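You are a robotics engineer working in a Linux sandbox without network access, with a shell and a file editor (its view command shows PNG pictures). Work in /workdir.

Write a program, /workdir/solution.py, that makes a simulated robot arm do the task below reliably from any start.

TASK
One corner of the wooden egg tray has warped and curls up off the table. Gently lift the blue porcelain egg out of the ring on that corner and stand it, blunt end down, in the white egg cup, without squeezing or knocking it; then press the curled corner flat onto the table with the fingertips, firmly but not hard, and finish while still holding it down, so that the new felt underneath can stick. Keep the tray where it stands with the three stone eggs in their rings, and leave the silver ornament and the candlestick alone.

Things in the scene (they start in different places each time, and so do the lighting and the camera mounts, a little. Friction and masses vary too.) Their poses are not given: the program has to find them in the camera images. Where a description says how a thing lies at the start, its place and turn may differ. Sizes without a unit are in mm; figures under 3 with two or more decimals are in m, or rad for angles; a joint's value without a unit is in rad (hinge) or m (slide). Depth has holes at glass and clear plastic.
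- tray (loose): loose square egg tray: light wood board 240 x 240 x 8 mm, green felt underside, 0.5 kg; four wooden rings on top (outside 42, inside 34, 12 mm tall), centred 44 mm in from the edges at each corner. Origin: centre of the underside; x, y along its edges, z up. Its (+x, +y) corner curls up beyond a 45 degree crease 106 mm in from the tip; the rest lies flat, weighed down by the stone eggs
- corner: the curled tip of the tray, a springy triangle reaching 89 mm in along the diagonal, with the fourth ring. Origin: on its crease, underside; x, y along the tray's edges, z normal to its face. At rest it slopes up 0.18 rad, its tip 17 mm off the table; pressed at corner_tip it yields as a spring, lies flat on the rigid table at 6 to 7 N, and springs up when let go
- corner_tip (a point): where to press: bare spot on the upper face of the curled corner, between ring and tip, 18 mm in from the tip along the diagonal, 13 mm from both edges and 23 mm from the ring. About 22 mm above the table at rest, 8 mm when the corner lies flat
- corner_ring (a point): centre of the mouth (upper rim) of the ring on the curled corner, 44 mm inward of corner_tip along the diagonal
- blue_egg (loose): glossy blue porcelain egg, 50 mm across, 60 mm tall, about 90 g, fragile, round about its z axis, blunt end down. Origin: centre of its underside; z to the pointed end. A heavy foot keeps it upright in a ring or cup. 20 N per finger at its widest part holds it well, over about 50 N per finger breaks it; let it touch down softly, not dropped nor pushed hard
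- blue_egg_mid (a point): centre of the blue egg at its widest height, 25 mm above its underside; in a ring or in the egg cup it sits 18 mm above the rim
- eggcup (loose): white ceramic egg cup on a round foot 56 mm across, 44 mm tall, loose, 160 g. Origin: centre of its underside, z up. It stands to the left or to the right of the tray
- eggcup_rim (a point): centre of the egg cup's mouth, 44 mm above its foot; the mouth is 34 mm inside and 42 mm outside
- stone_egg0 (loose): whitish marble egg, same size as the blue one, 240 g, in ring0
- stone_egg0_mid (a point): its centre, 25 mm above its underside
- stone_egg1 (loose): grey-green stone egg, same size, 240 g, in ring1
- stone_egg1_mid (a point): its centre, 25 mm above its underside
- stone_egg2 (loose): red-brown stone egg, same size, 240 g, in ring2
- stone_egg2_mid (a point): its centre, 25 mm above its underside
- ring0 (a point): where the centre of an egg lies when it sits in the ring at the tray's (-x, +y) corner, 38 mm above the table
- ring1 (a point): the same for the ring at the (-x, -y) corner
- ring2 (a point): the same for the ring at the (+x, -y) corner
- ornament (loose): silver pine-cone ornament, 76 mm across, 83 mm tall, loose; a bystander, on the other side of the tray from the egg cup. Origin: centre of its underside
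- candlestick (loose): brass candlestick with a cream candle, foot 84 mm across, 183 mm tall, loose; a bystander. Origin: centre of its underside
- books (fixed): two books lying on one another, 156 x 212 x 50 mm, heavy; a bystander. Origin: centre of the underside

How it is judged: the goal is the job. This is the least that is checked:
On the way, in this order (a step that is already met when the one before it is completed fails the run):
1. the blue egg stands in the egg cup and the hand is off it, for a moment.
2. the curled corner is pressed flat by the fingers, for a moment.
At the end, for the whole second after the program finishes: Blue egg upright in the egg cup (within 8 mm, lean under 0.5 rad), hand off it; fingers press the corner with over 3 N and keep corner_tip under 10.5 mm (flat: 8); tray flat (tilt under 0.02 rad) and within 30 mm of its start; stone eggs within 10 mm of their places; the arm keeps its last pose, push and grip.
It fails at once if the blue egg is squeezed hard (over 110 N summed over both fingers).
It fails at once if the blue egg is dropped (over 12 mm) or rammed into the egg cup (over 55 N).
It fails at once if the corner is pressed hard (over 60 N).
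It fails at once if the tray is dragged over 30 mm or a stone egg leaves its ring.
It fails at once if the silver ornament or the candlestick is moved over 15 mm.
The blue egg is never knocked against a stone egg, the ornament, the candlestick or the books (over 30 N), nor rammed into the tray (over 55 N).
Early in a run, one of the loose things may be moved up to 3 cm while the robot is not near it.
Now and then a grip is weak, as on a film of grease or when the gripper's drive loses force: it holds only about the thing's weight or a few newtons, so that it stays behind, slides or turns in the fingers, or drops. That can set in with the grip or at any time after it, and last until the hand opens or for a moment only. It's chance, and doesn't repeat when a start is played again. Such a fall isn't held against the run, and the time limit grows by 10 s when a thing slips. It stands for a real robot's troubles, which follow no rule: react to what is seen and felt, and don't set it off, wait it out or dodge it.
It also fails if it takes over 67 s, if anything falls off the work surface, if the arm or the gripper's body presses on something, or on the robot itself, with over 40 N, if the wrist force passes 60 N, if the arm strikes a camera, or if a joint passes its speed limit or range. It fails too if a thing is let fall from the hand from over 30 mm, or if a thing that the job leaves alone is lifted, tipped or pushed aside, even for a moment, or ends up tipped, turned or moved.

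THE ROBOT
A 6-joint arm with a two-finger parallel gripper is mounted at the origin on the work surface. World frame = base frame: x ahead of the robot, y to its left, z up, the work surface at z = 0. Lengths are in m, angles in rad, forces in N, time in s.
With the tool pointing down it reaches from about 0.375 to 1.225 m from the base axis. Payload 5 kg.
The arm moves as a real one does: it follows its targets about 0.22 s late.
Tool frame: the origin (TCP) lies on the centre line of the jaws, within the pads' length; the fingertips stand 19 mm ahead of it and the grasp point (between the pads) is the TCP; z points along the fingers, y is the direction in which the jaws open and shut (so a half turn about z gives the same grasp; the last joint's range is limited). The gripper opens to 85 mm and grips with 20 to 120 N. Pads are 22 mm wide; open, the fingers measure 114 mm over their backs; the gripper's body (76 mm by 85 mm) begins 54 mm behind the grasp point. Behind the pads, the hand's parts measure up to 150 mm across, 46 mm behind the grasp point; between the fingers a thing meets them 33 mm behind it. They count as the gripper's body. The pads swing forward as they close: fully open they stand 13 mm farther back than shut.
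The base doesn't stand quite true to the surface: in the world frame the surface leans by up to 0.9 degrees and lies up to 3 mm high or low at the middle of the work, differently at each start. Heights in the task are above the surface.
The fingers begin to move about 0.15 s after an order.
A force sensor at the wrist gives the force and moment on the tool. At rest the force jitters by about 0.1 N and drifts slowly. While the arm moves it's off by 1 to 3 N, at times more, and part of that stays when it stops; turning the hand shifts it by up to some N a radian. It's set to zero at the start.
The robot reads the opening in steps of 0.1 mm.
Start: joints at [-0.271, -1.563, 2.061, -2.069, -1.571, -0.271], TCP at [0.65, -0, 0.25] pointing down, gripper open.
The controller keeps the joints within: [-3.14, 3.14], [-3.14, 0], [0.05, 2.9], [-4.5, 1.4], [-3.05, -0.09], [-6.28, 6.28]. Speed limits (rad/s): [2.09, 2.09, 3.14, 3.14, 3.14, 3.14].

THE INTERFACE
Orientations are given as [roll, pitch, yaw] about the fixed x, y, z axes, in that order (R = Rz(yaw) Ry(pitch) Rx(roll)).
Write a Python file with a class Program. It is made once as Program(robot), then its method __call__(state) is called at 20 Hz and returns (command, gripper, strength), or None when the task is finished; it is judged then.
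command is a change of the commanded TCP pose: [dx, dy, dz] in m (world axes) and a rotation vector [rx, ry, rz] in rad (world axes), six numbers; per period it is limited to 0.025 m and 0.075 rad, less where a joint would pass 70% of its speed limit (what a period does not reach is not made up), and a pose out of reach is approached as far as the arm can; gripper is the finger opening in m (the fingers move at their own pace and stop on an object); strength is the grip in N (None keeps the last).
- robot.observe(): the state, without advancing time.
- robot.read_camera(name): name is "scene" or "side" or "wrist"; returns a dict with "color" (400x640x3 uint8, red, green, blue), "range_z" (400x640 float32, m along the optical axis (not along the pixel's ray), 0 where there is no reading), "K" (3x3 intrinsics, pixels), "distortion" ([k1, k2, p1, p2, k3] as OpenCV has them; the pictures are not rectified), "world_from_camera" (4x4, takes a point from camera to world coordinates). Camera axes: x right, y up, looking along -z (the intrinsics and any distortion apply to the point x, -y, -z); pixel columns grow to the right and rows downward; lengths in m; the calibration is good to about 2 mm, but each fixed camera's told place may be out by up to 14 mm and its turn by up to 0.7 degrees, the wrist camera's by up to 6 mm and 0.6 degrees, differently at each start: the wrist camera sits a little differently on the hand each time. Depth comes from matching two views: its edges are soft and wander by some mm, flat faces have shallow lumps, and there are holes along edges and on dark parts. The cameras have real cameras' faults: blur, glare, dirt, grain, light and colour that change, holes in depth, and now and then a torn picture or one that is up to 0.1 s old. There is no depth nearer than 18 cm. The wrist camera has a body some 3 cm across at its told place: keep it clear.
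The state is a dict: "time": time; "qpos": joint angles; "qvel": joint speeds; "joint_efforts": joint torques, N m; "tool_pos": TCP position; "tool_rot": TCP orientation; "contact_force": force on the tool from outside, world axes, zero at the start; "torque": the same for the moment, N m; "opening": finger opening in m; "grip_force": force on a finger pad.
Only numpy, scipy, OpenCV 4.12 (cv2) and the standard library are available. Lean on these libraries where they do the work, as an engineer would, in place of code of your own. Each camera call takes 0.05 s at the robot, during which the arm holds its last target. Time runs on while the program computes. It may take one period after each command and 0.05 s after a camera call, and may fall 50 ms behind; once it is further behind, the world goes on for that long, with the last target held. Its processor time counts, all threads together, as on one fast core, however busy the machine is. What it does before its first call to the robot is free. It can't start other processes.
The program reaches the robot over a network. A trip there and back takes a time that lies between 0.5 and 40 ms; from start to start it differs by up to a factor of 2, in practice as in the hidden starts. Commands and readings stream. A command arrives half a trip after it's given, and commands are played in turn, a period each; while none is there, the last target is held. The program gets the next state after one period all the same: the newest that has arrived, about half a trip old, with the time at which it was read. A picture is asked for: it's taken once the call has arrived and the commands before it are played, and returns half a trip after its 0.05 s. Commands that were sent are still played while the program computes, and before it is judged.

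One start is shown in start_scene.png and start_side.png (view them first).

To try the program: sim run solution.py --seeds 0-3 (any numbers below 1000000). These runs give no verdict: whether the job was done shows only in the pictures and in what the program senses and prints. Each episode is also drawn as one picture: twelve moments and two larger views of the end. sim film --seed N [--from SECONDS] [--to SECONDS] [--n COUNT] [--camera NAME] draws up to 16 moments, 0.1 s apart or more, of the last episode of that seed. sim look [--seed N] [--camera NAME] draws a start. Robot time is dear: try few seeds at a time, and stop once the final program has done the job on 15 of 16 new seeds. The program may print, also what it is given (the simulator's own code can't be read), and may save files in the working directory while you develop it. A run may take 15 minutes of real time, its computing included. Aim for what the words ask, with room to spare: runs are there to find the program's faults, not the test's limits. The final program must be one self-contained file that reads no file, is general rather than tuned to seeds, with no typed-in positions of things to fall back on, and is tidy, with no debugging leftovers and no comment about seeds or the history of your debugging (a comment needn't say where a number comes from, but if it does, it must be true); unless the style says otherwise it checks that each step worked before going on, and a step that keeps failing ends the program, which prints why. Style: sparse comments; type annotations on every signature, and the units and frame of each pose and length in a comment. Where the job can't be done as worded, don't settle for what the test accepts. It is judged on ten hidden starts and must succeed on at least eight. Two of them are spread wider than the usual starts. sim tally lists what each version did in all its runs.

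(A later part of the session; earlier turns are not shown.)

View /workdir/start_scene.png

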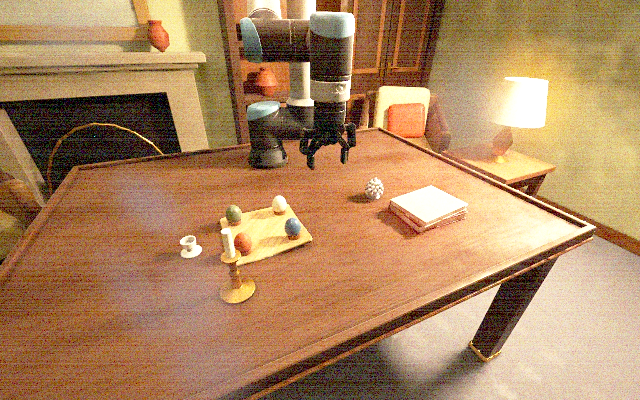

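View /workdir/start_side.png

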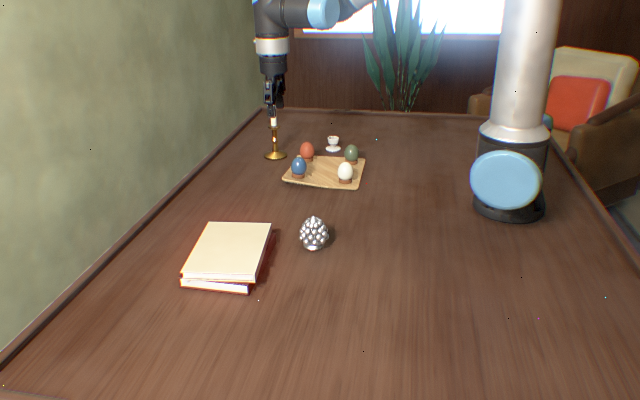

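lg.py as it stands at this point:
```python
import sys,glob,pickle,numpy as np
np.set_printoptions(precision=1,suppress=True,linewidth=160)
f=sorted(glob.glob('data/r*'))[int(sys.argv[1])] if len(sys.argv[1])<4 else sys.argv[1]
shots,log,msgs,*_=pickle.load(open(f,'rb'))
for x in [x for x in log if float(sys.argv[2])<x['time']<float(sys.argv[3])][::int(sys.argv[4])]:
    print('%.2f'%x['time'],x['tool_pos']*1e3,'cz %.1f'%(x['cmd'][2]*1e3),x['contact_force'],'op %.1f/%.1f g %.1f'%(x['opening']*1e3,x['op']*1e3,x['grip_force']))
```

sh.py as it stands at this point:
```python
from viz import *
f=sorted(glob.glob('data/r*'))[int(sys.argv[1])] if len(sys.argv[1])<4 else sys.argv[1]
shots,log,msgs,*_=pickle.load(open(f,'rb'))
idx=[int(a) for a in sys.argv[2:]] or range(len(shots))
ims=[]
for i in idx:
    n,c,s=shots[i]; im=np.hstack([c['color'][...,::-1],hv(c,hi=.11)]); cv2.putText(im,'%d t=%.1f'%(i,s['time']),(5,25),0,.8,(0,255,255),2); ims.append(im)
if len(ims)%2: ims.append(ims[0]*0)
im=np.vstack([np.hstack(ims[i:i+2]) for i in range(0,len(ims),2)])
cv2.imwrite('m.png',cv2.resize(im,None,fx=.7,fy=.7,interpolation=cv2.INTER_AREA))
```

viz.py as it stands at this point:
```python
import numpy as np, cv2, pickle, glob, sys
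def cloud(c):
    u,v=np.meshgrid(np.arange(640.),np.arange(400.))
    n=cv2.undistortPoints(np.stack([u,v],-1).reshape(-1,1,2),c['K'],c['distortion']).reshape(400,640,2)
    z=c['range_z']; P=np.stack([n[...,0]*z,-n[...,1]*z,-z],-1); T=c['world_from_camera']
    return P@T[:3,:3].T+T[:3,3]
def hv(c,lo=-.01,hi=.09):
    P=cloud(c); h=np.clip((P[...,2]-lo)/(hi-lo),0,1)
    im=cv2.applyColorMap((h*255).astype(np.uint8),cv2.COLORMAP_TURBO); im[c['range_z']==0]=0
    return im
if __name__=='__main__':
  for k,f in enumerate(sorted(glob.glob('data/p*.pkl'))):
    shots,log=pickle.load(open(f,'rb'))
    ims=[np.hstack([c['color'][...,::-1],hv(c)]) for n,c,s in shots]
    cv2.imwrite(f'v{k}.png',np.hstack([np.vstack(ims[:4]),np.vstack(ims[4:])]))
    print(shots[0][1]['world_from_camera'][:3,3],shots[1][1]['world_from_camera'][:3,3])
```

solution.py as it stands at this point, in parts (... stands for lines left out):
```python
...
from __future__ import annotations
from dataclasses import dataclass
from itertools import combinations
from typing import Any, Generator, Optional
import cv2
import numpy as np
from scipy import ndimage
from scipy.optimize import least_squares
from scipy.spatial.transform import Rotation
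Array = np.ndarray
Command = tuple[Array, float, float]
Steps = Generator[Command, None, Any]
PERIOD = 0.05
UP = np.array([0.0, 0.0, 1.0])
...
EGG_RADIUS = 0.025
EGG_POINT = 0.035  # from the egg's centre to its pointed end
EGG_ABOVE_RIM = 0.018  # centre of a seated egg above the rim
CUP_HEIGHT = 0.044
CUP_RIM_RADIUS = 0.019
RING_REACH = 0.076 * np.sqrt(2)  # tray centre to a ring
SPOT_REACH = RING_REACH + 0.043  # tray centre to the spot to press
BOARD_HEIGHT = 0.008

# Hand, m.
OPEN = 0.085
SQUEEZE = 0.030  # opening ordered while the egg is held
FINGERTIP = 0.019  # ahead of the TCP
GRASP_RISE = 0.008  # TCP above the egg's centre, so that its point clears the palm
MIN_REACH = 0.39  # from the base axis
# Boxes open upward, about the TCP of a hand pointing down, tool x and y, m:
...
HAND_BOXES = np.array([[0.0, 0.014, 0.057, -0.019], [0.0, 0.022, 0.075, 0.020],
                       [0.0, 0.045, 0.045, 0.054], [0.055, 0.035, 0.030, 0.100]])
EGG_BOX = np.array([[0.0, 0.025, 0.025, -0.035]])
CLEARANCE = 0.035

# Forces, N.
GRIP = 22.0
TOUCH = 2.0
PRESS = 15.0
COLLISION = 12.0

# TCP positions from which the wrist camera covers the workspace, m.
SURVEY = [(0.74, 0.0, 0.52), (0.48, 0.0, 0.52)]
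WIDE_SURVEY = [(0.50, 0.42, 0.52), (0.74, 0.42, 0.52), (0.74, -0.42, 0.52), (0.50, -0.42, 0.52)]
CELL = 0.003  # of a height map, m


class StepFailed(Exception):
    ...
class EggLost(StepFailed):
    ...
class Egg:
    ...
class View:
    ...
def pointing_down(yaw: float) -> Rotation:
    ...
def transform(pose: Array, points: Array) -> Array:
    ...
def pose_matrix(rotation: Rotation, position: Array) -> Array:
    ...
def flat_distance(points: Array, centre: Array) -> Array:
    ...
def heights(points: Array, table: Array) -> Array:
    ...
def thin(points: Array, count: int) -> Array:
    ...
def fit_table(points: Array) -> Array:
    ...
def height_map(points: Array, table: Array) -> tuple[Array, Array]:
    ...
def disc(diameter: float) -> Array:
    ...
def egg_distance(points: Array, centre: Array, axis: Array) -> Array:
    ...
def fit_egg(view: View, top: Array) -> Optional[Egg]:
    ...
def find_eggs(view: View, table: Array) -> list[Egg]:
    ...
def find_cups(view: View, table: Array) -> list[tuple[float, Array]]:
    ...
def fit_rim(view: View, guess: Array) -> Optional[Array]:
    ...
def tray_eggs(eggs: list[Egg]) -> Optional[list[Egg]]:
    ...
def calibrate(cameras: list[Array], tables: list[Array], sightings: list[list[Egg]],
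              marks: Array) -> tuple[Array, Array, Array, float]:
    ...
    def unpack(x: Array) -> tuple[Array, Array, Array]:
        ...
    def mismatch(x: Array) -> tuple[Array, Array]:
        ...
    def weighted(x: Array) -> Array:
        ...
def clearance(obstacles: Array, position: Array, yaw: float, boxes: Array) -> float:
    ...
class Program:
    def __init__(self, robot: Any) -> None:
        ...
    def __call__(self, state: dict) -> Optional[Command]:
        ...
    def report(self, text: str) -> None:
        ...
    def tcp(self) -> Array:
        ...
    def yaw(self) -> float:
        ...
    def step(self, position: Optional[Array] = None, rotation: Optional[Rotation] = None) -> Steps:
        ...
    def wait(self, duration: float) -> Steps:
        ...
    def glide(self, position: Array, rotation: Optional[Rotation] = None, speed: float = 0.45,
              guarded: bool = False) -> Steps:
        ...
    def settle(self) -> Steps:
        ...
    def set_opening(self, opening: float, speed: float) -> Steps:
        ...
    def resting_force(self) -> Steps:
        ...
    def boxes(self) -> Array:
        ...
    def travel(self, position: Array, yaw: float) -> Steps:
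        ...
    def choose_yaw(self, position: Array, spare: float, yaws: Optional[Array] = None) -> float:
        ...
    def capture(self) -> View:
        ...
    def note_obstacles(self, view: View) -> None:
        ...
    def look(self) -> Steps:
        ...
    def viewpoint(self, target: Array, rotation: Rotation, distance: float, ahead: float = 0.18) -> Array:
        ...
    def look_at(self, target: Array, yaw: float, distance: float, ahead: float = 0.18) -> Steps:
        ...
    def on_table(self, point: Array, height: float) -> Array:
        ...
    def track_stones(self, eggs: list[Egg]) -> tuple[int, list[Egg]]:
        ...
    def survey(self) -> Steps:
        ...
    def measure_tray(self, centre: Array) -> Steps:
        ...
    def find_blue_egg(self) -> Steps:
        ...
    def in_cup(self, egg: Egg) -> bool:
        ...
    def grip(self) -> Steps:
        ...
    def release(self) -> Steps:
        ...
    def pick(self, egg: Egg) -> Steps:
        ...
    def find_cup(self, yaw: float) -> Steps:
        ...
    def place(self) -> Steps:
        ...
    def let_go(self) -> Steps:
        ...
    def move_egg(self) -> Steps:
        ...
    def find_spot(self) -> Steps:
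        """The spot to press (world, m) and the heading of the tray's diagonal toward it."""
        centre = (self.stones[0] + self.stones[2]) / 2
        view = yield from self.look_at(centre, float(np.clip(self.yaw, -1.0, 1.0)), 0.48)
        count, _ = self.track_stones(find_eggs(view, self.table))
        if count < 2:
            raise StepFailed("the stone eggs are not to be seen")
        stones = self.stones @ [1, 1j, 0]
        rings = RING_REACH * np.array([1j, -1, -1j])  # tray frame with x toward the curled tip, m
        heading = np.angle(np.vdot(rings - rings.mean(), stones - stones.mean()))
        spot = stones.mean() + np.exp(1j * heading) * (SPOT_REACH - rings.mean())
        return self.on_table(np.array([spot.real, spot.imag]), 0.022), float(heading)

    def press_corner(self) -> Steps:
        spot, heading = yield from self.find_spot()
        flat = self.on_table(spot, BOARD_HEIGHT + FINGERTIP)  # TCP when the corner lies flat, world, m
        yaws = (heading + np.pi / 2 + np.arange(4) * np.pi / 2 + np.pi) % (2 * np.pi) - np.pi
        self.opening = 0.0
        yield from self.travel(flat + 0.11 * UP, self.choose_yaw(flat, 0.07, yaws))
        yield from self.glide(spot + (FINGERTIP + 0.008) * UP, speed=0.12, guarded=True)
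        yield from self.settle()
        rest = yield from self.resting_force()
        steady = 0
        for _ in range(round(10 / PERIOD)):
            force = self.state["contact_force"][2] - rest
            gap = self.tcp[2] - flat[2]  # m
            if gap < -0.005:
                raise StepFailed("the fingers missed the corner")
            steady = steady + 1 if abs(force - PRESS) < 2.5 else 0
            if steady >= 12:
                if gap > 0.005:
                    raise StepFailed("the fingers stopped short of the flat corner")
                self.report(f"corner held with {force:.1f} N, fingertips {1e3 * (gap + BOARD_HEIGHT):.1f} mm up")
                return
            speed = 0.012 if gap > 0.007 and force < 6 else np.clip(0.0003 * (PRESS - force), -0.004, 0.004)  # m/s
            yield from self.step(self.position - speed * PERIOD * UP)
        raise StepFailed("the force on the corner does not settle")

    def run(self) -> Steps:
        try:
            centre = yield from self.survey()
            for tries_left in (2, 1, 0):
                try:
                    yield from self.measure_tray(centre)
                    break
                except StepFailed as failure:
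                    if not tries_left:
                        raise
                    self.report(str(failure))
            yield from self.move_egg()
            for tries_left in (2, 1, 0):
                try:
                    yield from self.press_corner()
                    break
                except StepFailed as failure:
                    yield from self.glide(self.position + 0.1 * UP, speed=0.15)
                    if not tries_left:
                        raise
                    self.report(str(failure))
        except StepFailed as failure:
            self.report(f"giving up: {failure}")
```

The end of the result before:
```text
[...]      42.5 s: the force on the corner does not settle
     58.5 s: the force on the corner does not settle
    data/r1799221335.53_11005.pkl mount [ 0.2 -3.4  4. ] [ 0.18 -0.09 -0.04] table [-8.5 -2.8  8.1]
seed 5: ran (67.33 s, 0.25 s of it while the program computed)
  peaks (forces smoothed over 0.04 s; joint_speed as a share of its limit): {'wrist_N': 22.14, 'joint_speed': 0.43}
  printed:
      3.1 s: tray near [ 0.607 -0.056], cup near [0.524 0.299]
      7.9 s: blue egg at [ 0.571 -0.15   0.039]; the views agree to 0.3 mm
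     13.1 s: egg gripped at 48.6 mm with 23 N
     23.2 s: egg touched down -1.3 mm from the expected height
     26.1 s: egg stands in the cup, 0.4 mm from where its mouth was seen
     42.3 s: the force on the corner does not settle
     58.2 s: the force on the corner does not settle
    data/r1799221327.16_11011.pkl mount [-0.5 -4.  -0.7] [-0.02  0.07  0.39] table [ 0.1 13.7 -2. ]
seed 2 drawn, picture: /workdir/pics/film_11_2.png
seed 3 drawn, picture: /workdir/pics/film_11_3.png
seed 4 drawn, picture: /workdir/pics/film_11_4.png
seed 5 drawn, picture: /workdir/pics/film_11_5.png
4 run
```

```bash
cd /workdir; python3 lg.py 3 31.5 38 1;
```

View /workdir/pics/film_11_3.png

```text
31.52 [ 572.8 -163.    52.4] cz 49.8 [-0.4  0.4  0.4] op 0.0/0.0 g 0.0
31.57 [ 572.8 -163.    52. ] cz 49.2 [-0.3  0.2  0. ] op 0.0/0.0 g 0.0
31.62 [ 572.8 -163.    51.5] cz 48.6 [-0.1  0.1  0.2] op 0.0/0.0 g 0.0
31.67 [ 572.8 -163.    51. ] cz 48.0 [-0.5  0.8  0.4] op 0.0/0.0 g 0.0
31.72 [ 572.8 -163.    50.5] cz 47.4 [-0.6  0.4  0.5] op 0.0/0.0 g 0.0
31.77 [ 572.8 -163.    49.9] cz 46.8 [-0.4  0.4  0.3] op 0.0/0.0 g 0.0
31.82 [ 572.8 -163.    49.3] cz 46.2 [-0.3  0.4  0.1] op 0.0/0.0 g 0.0
31.87 [ 572.8 -163.    48.7] cz 45.6 [-0.1  0.2 -0.1] op 0.0/0.0 g 0.0
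31.92 [ 572.8 -163.    48.1] cz 45.0 [-0.2  0.2 -0.2] op 0.0/0.0 g 0.0
31.97 [ 572.8 -163.    47.5] cz 44.4 [-0.2 -0.1 -0. ] op 0.0/0.0 g 0.0
32.02 [ 572.8 -163.    46.9] cz 43.8 [0.3 0.3 0.4] op 0.0/0.0 g 0.0
32.07 [ 572.8 -163.    46.3] cz 43.2 [-0.3  0.2 -0.1] op 0.0/0.0 g 0.0
32.12 [ 572.8 -163.    45.7] cz 42.6 [-0.6  0.4 -0.4] op 0.0/0.0 g 0.0
32.17 [ 572.8 -163.    45.1] cz 42.0 [-0.3  0.7 -0.2] op 0.0/0.0 g 0.0
32.22 [ 572.8 -163.    44.5] cz 41.4 [-0.3  0.2  0.3] op 0.0/0.0 g 0.1
32.27 [ 572.8 -163.    43.9] cz 40.8 [-0.3 -0.   0.5] op 0.0/0.0 g 0.2
32.32 [ 572.8 -163.    43.4] cz 40.2 [-0.  -0.3  0.7] op 0.0/0.0 g 0.3
32.37 [ 572.8 -163.1   42.8] cz 39.6 [-0.3 -0.6  1.2] op 0.0/0.0 g 0.5
32.42 [ 572.8 -163.1   42.2] cz 39.0 [-0.6 -0.6  1.3] op 0.0/0.0 g 0.6
32.47 [ 572.8 -163.1   41.6] cz 38.4 [-0.8 -0.7  1.3] op 0.0/0.0 g 0.7
32.52 [ 572.9 -163.2   41.1] cz 37.8 [-1.1 -0.9  1.5] op 0.0/0.0 g 0.8
32.57 [ 572.9 -163.2   40.5] cz 37.2 [-1.1 -1.4  2.2] op 0.0/0.0 g 0.9
32.62 [ 572.9 -163.2   39.9] cz 36.6 [-1.2 -1.5  2.6] op 0.0/0.0 g 1.0
32.67 [ 572.9 -163.2   39.3] cz 36.0 [-0.7 -1.9  2.5] op 0.0/0.0 g 1.2
32.72 [ 572.9 -163.2   38.7] cz 35.4 [-0.7 -1.6  3.1] op 0.0/0.0 g 1.3
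32.77 [ 572.9 -163.3   38.2] cz 34.8 [-0.9 -2.   3.6] op 0.0/0.0 g 1.4
32.82 [ 572.9 -163.3   37.6] cz 34.6 [-1.6 -2.5  3.8] op 0.0/0.0 g 1.6
32.87 [ 573.  -163.3   37. ] cz 34.4 [-1.8 -2.9  3.6] op 0.0/0.0 g 1.7
32.92 [ 573.  -163.4   36.4] cz 34.2 [-1.9 -3.6  3.7] op 0.0/0.0 g 1.8
32.97 [ 573.  -163.4   35.9] cz 34.1 [-2.1 -3.3  4.3] op 0.0/0.0 g 1.9
33.02 [ 573.  -163.4   35.5] cz 33.9 [-1.9 -3.7  4.2] op 0.0/0.0 g 2.0
33.07 [ 573.  -163.4   35.2] cz 33.8 [-1.7 -3.2  4.4] op 0.0/0.0 g 2.0
33.12 [ 573.  -163.4   35. ] cz 33.6 [-1.8 -3.8  4.6] op 0.0/0.0 g 2.1
33.17 [ 573.  -163.4   34.7] cz 33.4 [-1.9 -3.4  4.6] op 0.0/0.0 g 2.2
33.22 [ 573.  -163.5   34.5] cz 33.3 [-2.  -3.8  4.4] op 0.0/0.0 g 2.2
33.27 [ 573.  -163.5   34.4] cz 33.1 [-2.2 -4.4  4.9] op 0.0/0.0 g 2.2
33.32 [ 573.  -163.5   34.2] cz 33.0 [-1.4 -4.   5.1] op 0.0/0.0 g 2.3
33.37 [ 573.  -163.5   34. ] cz 32.8 [-1.6 -4.1  5. ] op 0.0/0.0 g 2.3
33.42 [ 573.  -163.5   33.9] cz 32.7 [-1.7 -4.1  4.8] op 0.0/0.0 g 2.3
33.47 [ 573.1 -163.5   33.7] cz 32.5 [-1.7 -3.8  5. ] op 0.0/0.0 g 2.4
33.52 [ 573.1 -163.5   33.6] cz 32.4 [-2.1 -4.1  5. ] op 0.0/0.0 g 2.4
33.57 [ 573.1 -163.5   33.4] cz 32.2 [-1.9 -4.1  5.1] op 0.0/0.0 g 2.4
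33.62 [ 573.1 -163.5   33.3] cz 32.1 [-2.2 -4.3  5.4] op 0.0/0.0 g 2.5
33.67 [ 573.1 -163.5   33.1] cz 31.9 [-1.6 -4.   5.6] op 0.0/0.0 g 2.5
33.72 [ 573.1 -163.6   33. ] cz 31.8 [-1.5 -4.5  5.6] op 0.0/0.0 g 2.5
33.77 [ 573.1 -163.6   32.9] cz 31.7 [-1.8 -4.3  5.7] op 0.0/0.0 g 2.6
33.82 [ 573.1 -163.5   32.7] cz 31.5 [-1.7 -4.3  5.4] op 0.0/0.0 g 2.6
33.87 [ 573.1 -163.6   32.6] cz 31.4 [-1.6 -4.3  5.6] op 0.0/0.0 g 2.6
33.92 [ 573.1 -163.6   32.4] cz 31.2 [-2.  -4.3  5.7] op 0.0/0.0 g 2.7
33.97 [ 573.1 -163.6   32.3] cz 31.1 [-1.5 -4.3  5.7] op 0.0/0.0 g 2.7
34.02 [ 573.1 -163.6   32.1] cz 31.0 [-1.6 -4.6  5.5] op 0.0/0.0 g 2.7
34.07 [ 573.1 -163.6   32. ] cz 30.8 [-1.7 -4.6  5.7] op 0.0/0.0 g 2.8
34.12 [ 573.1 -163.6   31.9] cz 30.7 [-1.6 -4.6  5.7] op 0.0/0.0 g 2.8
34.17 [ 573.1 -163.6   31.7] cz 30.5 [-1.5 -4.4  5.5] op 0.0/0.0 g 2.8
34.22 [ 573.1 -163.6   31.6] cz 30.4 [-1.5 -4.9  6.2] op 0.0/0.0 g 2.8
34.27 [ 573.1 -163.6   31.5] cz 30.3 [-1.7 -4.9  6. ] op 0.0/0.0 g 2.9
34.32 [ 573.1 -163.6   31.3] cz 30.1 [-1.6 -4.8  6.2] op 0.0/0.0 g 2.9
34.37 [ 573.2 -163.6   31.2] cz 30.0 [-1.6 -4.7  5.9] op 0.0/0.0 g 2.9
34.42 [ 573.2 -163.6   31.1] cz 29.9 [-1.8 -5.   6.1] op 0.0/0.0 g 3.0
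34.47 [ 573.2 -163.6   30.9] cz 29.7 [-1.8 -4.7  5.8] op 0.0/0.0 g 3.0
34.52 [ 573.2 -163.6   30.8] cz 29.6 [-1.9 -5.1  6.4] op 0.0/0.0 g 3.1
34.57 [ 573.2 -163.6   30.7] cz 29.5 [-1.8 -4.8  6.4] op 0.0/0.0 g 3.1
34.62 [ 573.2 -163.6   30.5] cz 29.3 [-1.6 -4.5  6.8] op 0.0/0.0 g 3.1
34.67 [ 573.2 -163.6   30.4] cz 29.2 [-1.8 -5.1  6.7] op 0.0/0.0 g 3.2
34.72 [ 573.2 -163.6   30.3] cz 29.1 [-1.8 -4.3  6.6] op 0.0/0.0 g 3.2
34.77 [ 573.2 -163.6   30.1] cz 29.0 [-1.9 -4.5  6.6] op 0.0/0.0 g 3.3
34.82 [ 573.2 -163.6   30. ] cz 28.8 [-2.1 -4.2  6.7] op 0.0/0.0 g 3.6
34.87 [ 573.2 -163.6   29.9] cz 28.8 [-2.7 -4.2  9.2] op 0.0/0.0 g 4.7
34.92 [ 573.2 -163.6   29.8] cz 28.7 [-4.4 -2.7 14.3] op 0.0/0.0 g 7.2
34.97 [ 573.3 -163.7   29.8] cz 28.8 [-5.8 -2.  18. ] op 0.0/0.0 g 9.0
35.02 [ 573.3 -163.7   29.8] cz 28.9 [-6.7 -1.  20.9] op 0.0/0.0 g 10.4
35.07 [ 573.4 -163.7   29.8] cz 29.0 [-7.2 -0.4 22.5] op 0.0/0.0 g 11.2
35.12 [ 573.4 -163.7   29.8] cz 29.1 [-7.  -0.3 22.8] op 0.0/0.0 g 11.4
35.17 [ 573.4 -163.7   29.8] cz 29.2 [-7.3 -0.4 22.3] op 0.0/0.0 g 11.1
35.22 [ 573.5 -163.7   29.8] cz 29.3 [-6.1 -0.8 20.1] op 0.0/0.0 g 10.1
35.27 [ 573.4 -163.7   29.8] cz 29.3 [-4.6 -1.6 17.2] op 0.0/0.0 g 8.6
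35.32 [ 573.4 -163.7   29.9] cz 29.3 [-3.2 -2.4 13.8] op 0.0/0.0 g 7.0
35.37 [ 573.4 -163.7   29.9] cz 29.2 [-2.3 -2.8 11.2] op 0.0/0.0 g 5.7
35.42 [ 573.4 -163.6   29.9] cz 29.2 [-1.3 -2.8  9.8] op 0.0/0.0 g 4.9
35.47 [ 573.4 -163.6   29.9] cz 29.1 [-1.  -3.5  9. ] op 0.0/0.0 g 4.5
35.52 [ 573.4 -163.6   29.9] cz 29.0 [-1.  -3.3  9. ] op 0.0/0.0 g 4.5
35.57 [ 573.4 -163.7   29.9] cz 28.9 [-1.2 -3.  10. ] op 0.0/0.0 g 5.0
35.62 [ 573.4 -163.7   29.9] cz 28.9 [-2.  -2.6 12. ] op 0.0/0.0 g 6.0
35.67 [ 573.4 -163.6   29.9] cz 28.8 [-3.3 -2.1 14.2] op 0.0/0.0 g 7.2
35.72 [ 573.4 -163.7   29.8] cz 28.9 [-4.6 -1.5 17.1] op 0.0/0.0 g 8.6
35.77 [ 573.4 -163.7   29.8] cz 28.9 [-5.9 -0.9 19.2] op 0.0/0.0 g 9.7
35.82 [ 573.4 -163.7   29.8] cz 29.0 [-6.4 -0.7 20.9] op 0.0/0.0 g 10.4
35.87 [ 573.4 -163.7   29.8] cz 29.1 [-6.7 -0.7 20.8] op 0.0/0.0 g 10.4
35.92 [ 573.4 -163.7   29.8] cz 29.2 [-6.1 -0.7 20.1] op 0.0/0.0 g 10.1
35.97 [ 573.4 -163.7   29.8] cz 29.2 [-5.6 -1.2 18.7] op 0.0/0.0 g 9.3
36.02 [ 573.4 -163.7   29.9] cz 29.3 [-4.4 -1.8 16.4] op 0.0/0.0 g 8.1
36.07 [ 573.4 -163.6   29.8] cz 29.3 [-3.3 -1.9 13.9] op 0.0/0.0 g 6.9
36.12 [ 573.4 -163.7   29.9] cz 29.2 [-2.1 -2.6 11.5] op 0.0/0.0 g 5.9
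36.17 [ 573.4 -163.6   29.9] cz 29.1 [-1.3 -3.2 10.2] op 0.0/0.0 g 5.1
36.22 [ 573.4 -163.7   29.9] cz 29.0 [-1.2 -3.3  9.6] op 0.0/0.0 g 4.8
36.27 [ 573.4 -163.6   29.9] cz 29.0 [-1.1 -3.   9.9] op 0.0/0.0 g 4.9
36.32 [ 573.4 -163.7   29.9] cz 28.9 [-1.8 -2.7 11.1] op 0.0/0.0 g 5.5
36.37 [ 573.4 -163.7   29.9] cz 28.9 [-2.4 -2.4 12.9] op 0.0/0.0 g 6.5
36.42 [ 573.4 -163.7   29.9] cz 28.9 [-3.7 -2.  15.2] op 0.0/0.0 g 7.6
36.47 [ 573.4 -163.7   29.8] cz 28.9 [-4.7 -1.4 17.5] op 0.0/0.0 g 8.7
36.52 [ 573.4 -163.7   29.8] cz 29.0 [-5.5 -1.  19.2] op 0.0/0.0 g 9.6
36.57 [ 573.4 -163.7   29.8] cz 29.1 [-6.  -0.6 20.3] op 0.0/0.0 g 10.1
36.62 [ 573.4 -163.7   29.8] cz 29.1 [-6.4 -0.7 20.3] op 0.0/0.0 g 10.1
36.67 [ 573.4 -163.7   29.8] cz 29.2 [-5.9 -1.  19.3] op 0.0/0.0 g 9.6
36.72 [ 573.4 -163.7   29.8] cz 29.2 [-5.  -1.3 17.4] op 0.0/0.0 g 8.8
36.77 [ 573.4 -163.7   29.8] cz 29.2 [-3.8 -1.9 15.4] op 0.0/0.0 g 7.7
36.82 [ 573.4 -163.7   29.9] cz 29.2 [-3.1 -2.2 13.3] op 0.0/0.0 g 6.7
36.87 [ 573.4 -163.7   29.9] cz 29.2 [-2.  -2.6 11.5] op 0.0/0.0 g 5.8
36.92 [ 573.4 -163.6   29.9] cz 29.1 [-1.5 -2.6 10.6] op 0.0/0.0 g 5.3
36.97 [ 573.4 -163.6   29.9] cz 29.0 [-1.5 -3.  10.2] op 0.0/0.0 g 5.1
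37.02 [ 573.4 -163.7   29.9] cz 29.0 [-1.7 -2.8 10.7] op 0.0/0.0 g 5.4
37.07 [ 573.4 -163.7   29.9] cz 28.9 [-2.  -2.5 11.9] op 0.0/0.0 g 6.0
37.12 [ 573.4 -163.7   29.9] cz 28.9 [-2.9 -2.4 13.9] op 0.0/0.0 g 6.9
37.17 [ 573.4 -163.7   29.8] cz 28.9 [-4.1 -1.8 15.8] op 0.0/0.0 g 7.9
37.22 [ 573.4 -163.7   29.8] cz 28.9 [-5.1 -1.2 17.9] op 0.0/0.0 g 8.9
37.27 [ 573.4 -163.6   29.8] cz 29.0 [-5.7 -0.9 19.2] op 0.0/0.0 g 9.6
37.32 [ 573.4 -163.7   29.8] cz 29.1 [-6.  -1.1 19.5] op 0.0/0.0 g 9.9
37.37 [ 573.4 -163.7   29.8] cz 29.1 [-5.8 -0.8 19.3] op 0.0/0.0 g 9.7
37.42 [ 573.4 -163.7   29.8] cz 29.2 [-5.4 -1.  18.6] op 0.0/0.0 g 9.2
37.47 [ 573.4 -163.7   29.9] cz 29.2 [-4.6 -1.3 16.6] op 0.0/0.0 g 8.4
37.52 [ 573.4 -163.7   29.9] cz 29.2 [-3.6 -2.1 14.8] op 0.0/0.0 g 7.4
37.57 [ 573.4 -163.7   29.9] cz 29.2 [-2.8 -2.3 12.8] op 0.0/0.0 g 6.5
37.62 [ 573.4 -163.7   29.9] cz 29.1 [-2.1 -2.7 11.7] op 0.0/0.0 g 5.8
37.67 [ 573.4 -163.7   29.9] cz 29.1 [-1.7 -2.9 10.6] op 0.0/0.0 g 5.5
37.72 [ 573.4 -163.6   29.9] cz 29.0 [-1.7 -2.9 10.9] op 0.0/0.0 g 5.5
37.77 [ 573.4 -163.7   29.9] cz 29.0 [-1.7 -2.6 11.6] op 0.0/0.0 g 5.8
37.82 [ 573.4 -163.7   29.9] cz 28.9 [-2.5 -2.4 13. ] op 0.0/0.0 g 6.5
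37.87 [ 573.4 -163.7   29.9] cz 28.9 [-3.2 -2.1 14.4] op 0.0/0.0 g 7.3
37.92 [ 573.4 -163.7   29.8] cz 28.9 [-4.4 -1.6 16.3] op 0.0/0.0 g 8.2
37.97 [ 573.4 -163.7   29.8] cz 29.0 [-5.1 -1.4 17.4] op 0.0/0.0 g 9.0
```

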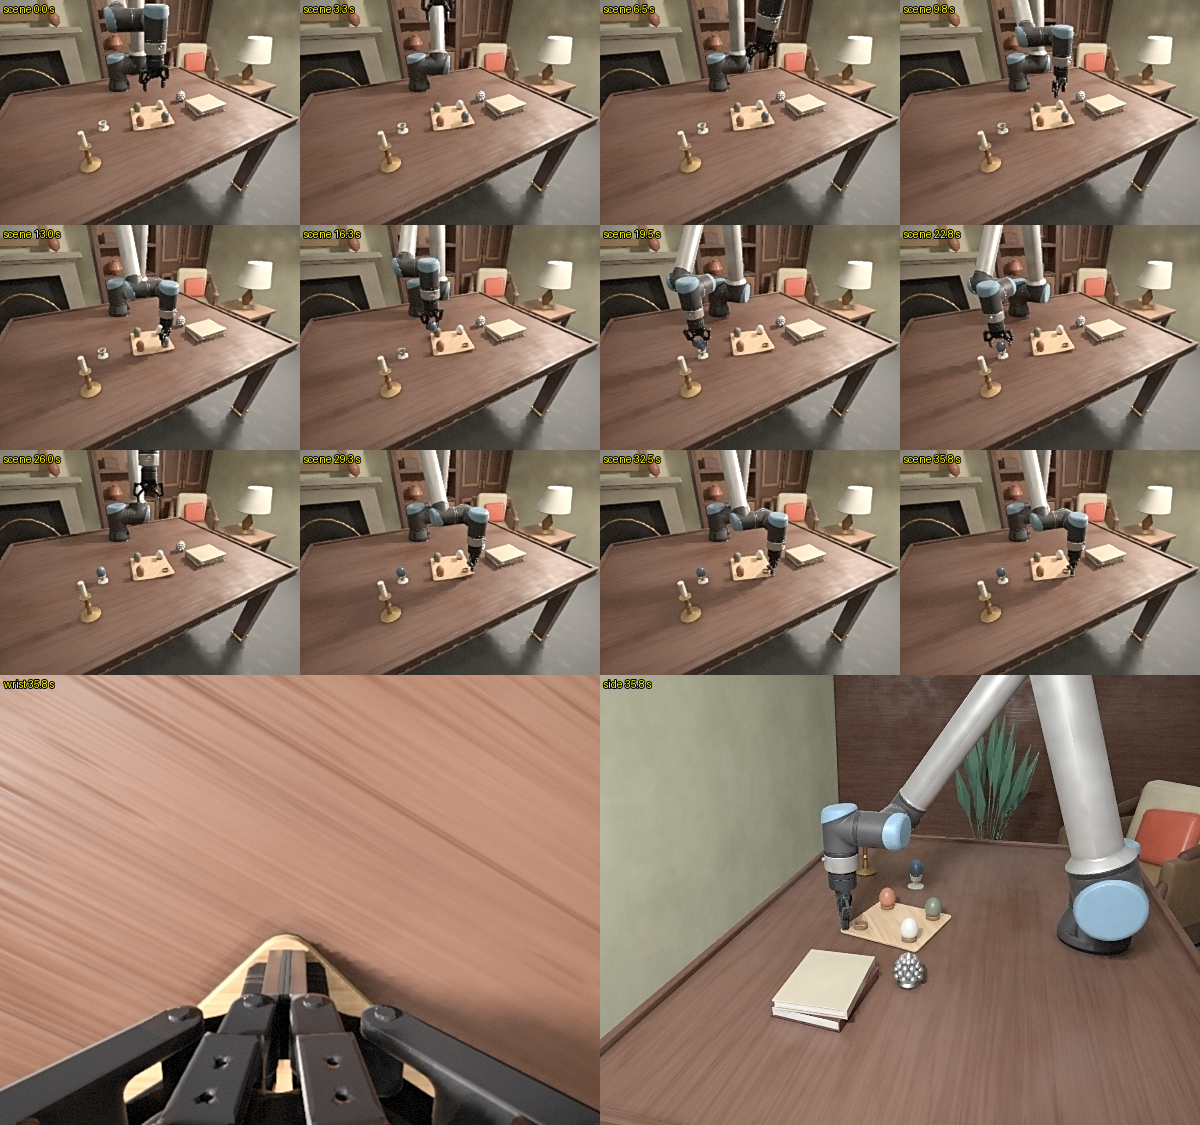

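```bash
cd /workdir; python3 - <<'E'
s=open('solution.py').read()
a=s.index("        steady = 0\n"); b=s.index("    def run(self)")
s=s[:a]+'''        force = 0.0
        while force < FLAT_FORCE + 2.0:
            gap = self.tcp[2] - flat[2]  # m
            if gap < -0.005:
                raise StepFailed("the fingers missed the corner")
            # The spring's force also tells how near the rigid table is.
            left = min(gap, (FLAT_FORCE - force) / FLAT_FORCE * CURL)  # m
            speed = np.interp(left, [0.0025, 0.012], [0.0015, 0.012])  # m/s
            yield from self.step(self.position - speed * PERIOD * UP)
            force = self.state["contact_force"][2] - rest
        for _ in range(8):
            yield from self.wait(0.35)
            force = (yield from self.resting_force()) - rest
            if abs(force - PRESS) < 2.5:
                break
            yield from self.step(self.position - (PRESS - force) / ARM_STIFFNESS * UP)
        else:
            raise StepFailed("the force on the corner does not settle")
        height = self.tcp[2] - flat[2] + BOARD_HEIGHT  # of the fingertips, m
        if abs(height - BOARD_HEIGHT) > 0.005:
            raise StepFailed(f"the fingertips stopped {1e3 * height:.1f} mm above the table")
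        self.report(f"corner held flat with {force:.1f} N, fingertips {1e3 * height:.1f} mm above the table")

'''+s[b:]
s=s.replace("BOARD_HEIGHT = 0.008\n","BOARD_HEIGHT = 0.008\nCURL = 0.014  # travel of that spot until the corner lies flat\n")
s=s.replace("PRESS = 15.0\nCOLLISION = 12.0\n","FLAT_FORCE = 6.5\nPRESS = 15.0\nCOLLISION = 12.0\nARM_STIFFNESS = 50e3  # N/m, against the table\n")
s=s.replace("spot.imag]), 0.022)","spot.imag]), BOARD_HEIGHT + CURL)")
s=s.replace("spot + (FINGERTIP + 0.008) * UP","spot + (FINGERTIP + 0.007) * UP")
open('solution.py','w').write(s)
E
cat > droptail.py <<'E'

_B2=Program
class Program(_B2):
    t0=None
    def __call__(s,st):
        o=super().__call__(st)
        if s.holding and s.t0 is None:
            s.t0=st['time']+1.2+4.0*((s.stones[0,0]*997)%1); print('drop at',s.t0)
        if o is not None and s.t0 and 0<st['time']-s.t0<0.35: return o[0],0.056,o[2]
        return o
E
rm data/r*; cat solution.py devtail.py droptail.py > drop.py; sim run drop.py --seeds 4-7
```

```text
seed 4: ran (45.23 s, 0.21 s of it while the program computed)
  peaks (forces smoothed over 0.04 s; joint_speed as a share of its limit): {'wrist_N': 18.25, 'joint_speed': 0.41}
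  printed:
      3.1 s: tray near [ 0.59  -0.013], cup near [0.586 0.404]
      8.0 s: blue egg at [ 0.578 -0.114  0.047]; the views agree to 0.2 mm
     13.4 s: egg gripped at 48.6 mm with 23 N
    drop at 14.760666922239253
     15.5 s: the egg slipped out of the fingers
     20.8 s: egg gripped at 48.6 mm with 23 N
     30.7 s: egg touched down -0.9 mm from the expected height
     33.6 s: egg stands in the cup, 3.7 mm from where its mouth was seen
     43.9 s: corner held flat with 17.1 N, fingertips 6.9 mm above the table
    data/r1799221443.53_15498.pkl mount [ 0.3 -3.5  4.2] [ 0.18 -0.06 -0.05] table [-8.5 -2.4  8.4]
seed 5: ran (48.0 s, 0.28 s of it while the program computed)
  peaks (forces smoothed over 0.04 s; joint_speed as a share of its limit): {'wrist_N': 19.17, 'joint_speed': 0.38}
  printed:
      3.1 s: tray near [ 0.607 -0.057], cup near [0.522 0.301]
      8.1 s: blue egg at [ 0.571 -0.15   0.04 ]; the views agree to 0.4 mm
     13.2 s: egg gripped at 48.6 mm with 23 N
    drop at 15.9349747632676
     16.6 s: the egg slipped out of the fingers
     23.9 s: egg gripped at 48.7 mm with 22 N
     33.3 s: egg touched down -1.3 mm from the expected height
     36.1 s: egg stands in the cup, 0.1 mm from where its mouth was seen
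     46.7 s: corner held flat with 15.7 N, fingertips 7.3 mm above the table
    data/r1799221440.06_15496.pkl mount [-0.7 -4.7  0. ] [-0.01  0.05  0.44] table [ 0.1 13.8 -1. ]
seed 6: ran (59.93 s, 0.17 s of it while the program computed)
  peaks (forces smoothed over 0.04 s; joint_speed as a share of its limit): {'wrist_N': 1.59, 'joint_speed': 0.54}
  printed:
      3.2 s: tray near [0.588 0.049], cup near [0.37  0.292]
      7.9 s: blue egg at [ 0.598 -0.052  0.045]; the views agree to 0.4 mm
     12.9 s: egg gripped at 48.6 mm with 23 N
    drop at 15.485757947367674
     16.1 s: the egg slipped out of the fingers
     26.1 s: the blue egg is not to be seen
     36.8 s: the blue egg is not to be seen
     47.5 s: the blue egg is not to be seen
     58.1 s: the blue egg is not to be seen
     58.6 s: giving up: the blue egg could not be stood in the cup
    data/r1799221472.90_15494.pkl mount [-1.3  0.4 -5.4] [ 0.2  -0.1   0.01] table [-10.1   3.4   8.4]
seed 7: ran (44.56 s, 0.24 s of it while the program computed)
  peaks (forces smoothed over 0.04 s; joint_speed as a share of its limit): {'wrist_N': 16.74, 'joint_speed': 0.49}
  printed:
      3.1 s: tray near [0.581 0.068], cup near [0.437 0.341]
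      8.0 s: blue egg at [0.553 0.164 0.046]; the views agree to 0.4 mm
     12.9 s: egg gripped at 48.6 mm with 23 N
    drop at 16.645734958896718
     17.4 s: the egg slipped out of the fingers
     22.9 s: egg gripped at 48.6 mm with 22 N
     30.1 s: egg touched down -0.4 mm from the expected height
     33.0 s: egg stands in the cup, 0.0 mm from where its mouth was seen
     43.3 s: corner held flat with 15.8 N, fingertips 7.1 mm above the table
    data/r1799221436.02_15495.pkl mount [ 2.2 -0.8 -2. ] [0.35 0.09 0.06] table [ 7.5 11.8 -2.5]
seed 4 drawn, picture: /workdir/pics/film_15_4.png
seed 5 drawn, picture: /workdir/pics/film_15_5.png
seed 6 drawn, picture: /workdir/pics/film_15_6.png
seed 7 drawn, picture: /workdir/pics/film_15_7.png
4 run
```

```bash
cd /workdir; python3 sh.py data/r1799221472.90_15494.pkl 6 7 8 9 10 11; cp m.png m1.png; python3 - <<'E'
from viz import *
ims=[]
for f,idx in (('r1799221443.53_15498',(6,8)),('r1799221440.06_15496',(6,7)),('r1799221436.02_15495',(6,8))):
    shots=pickle.load(open(f'data/{f}.pkl','rb'))[0]
    ims.append(np.hstack([shots[i][1]['color'][...,::-1] for i in idx]))
cv2.imwrite('m.png',np.vstack(ims))
E
sim film --seed 6 --from 15.3 --to 19 --n 12
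```

View /workdir/m1.png

View /workdir/m.png

```text
picture: /workdir/pics/part_0_6.png
```

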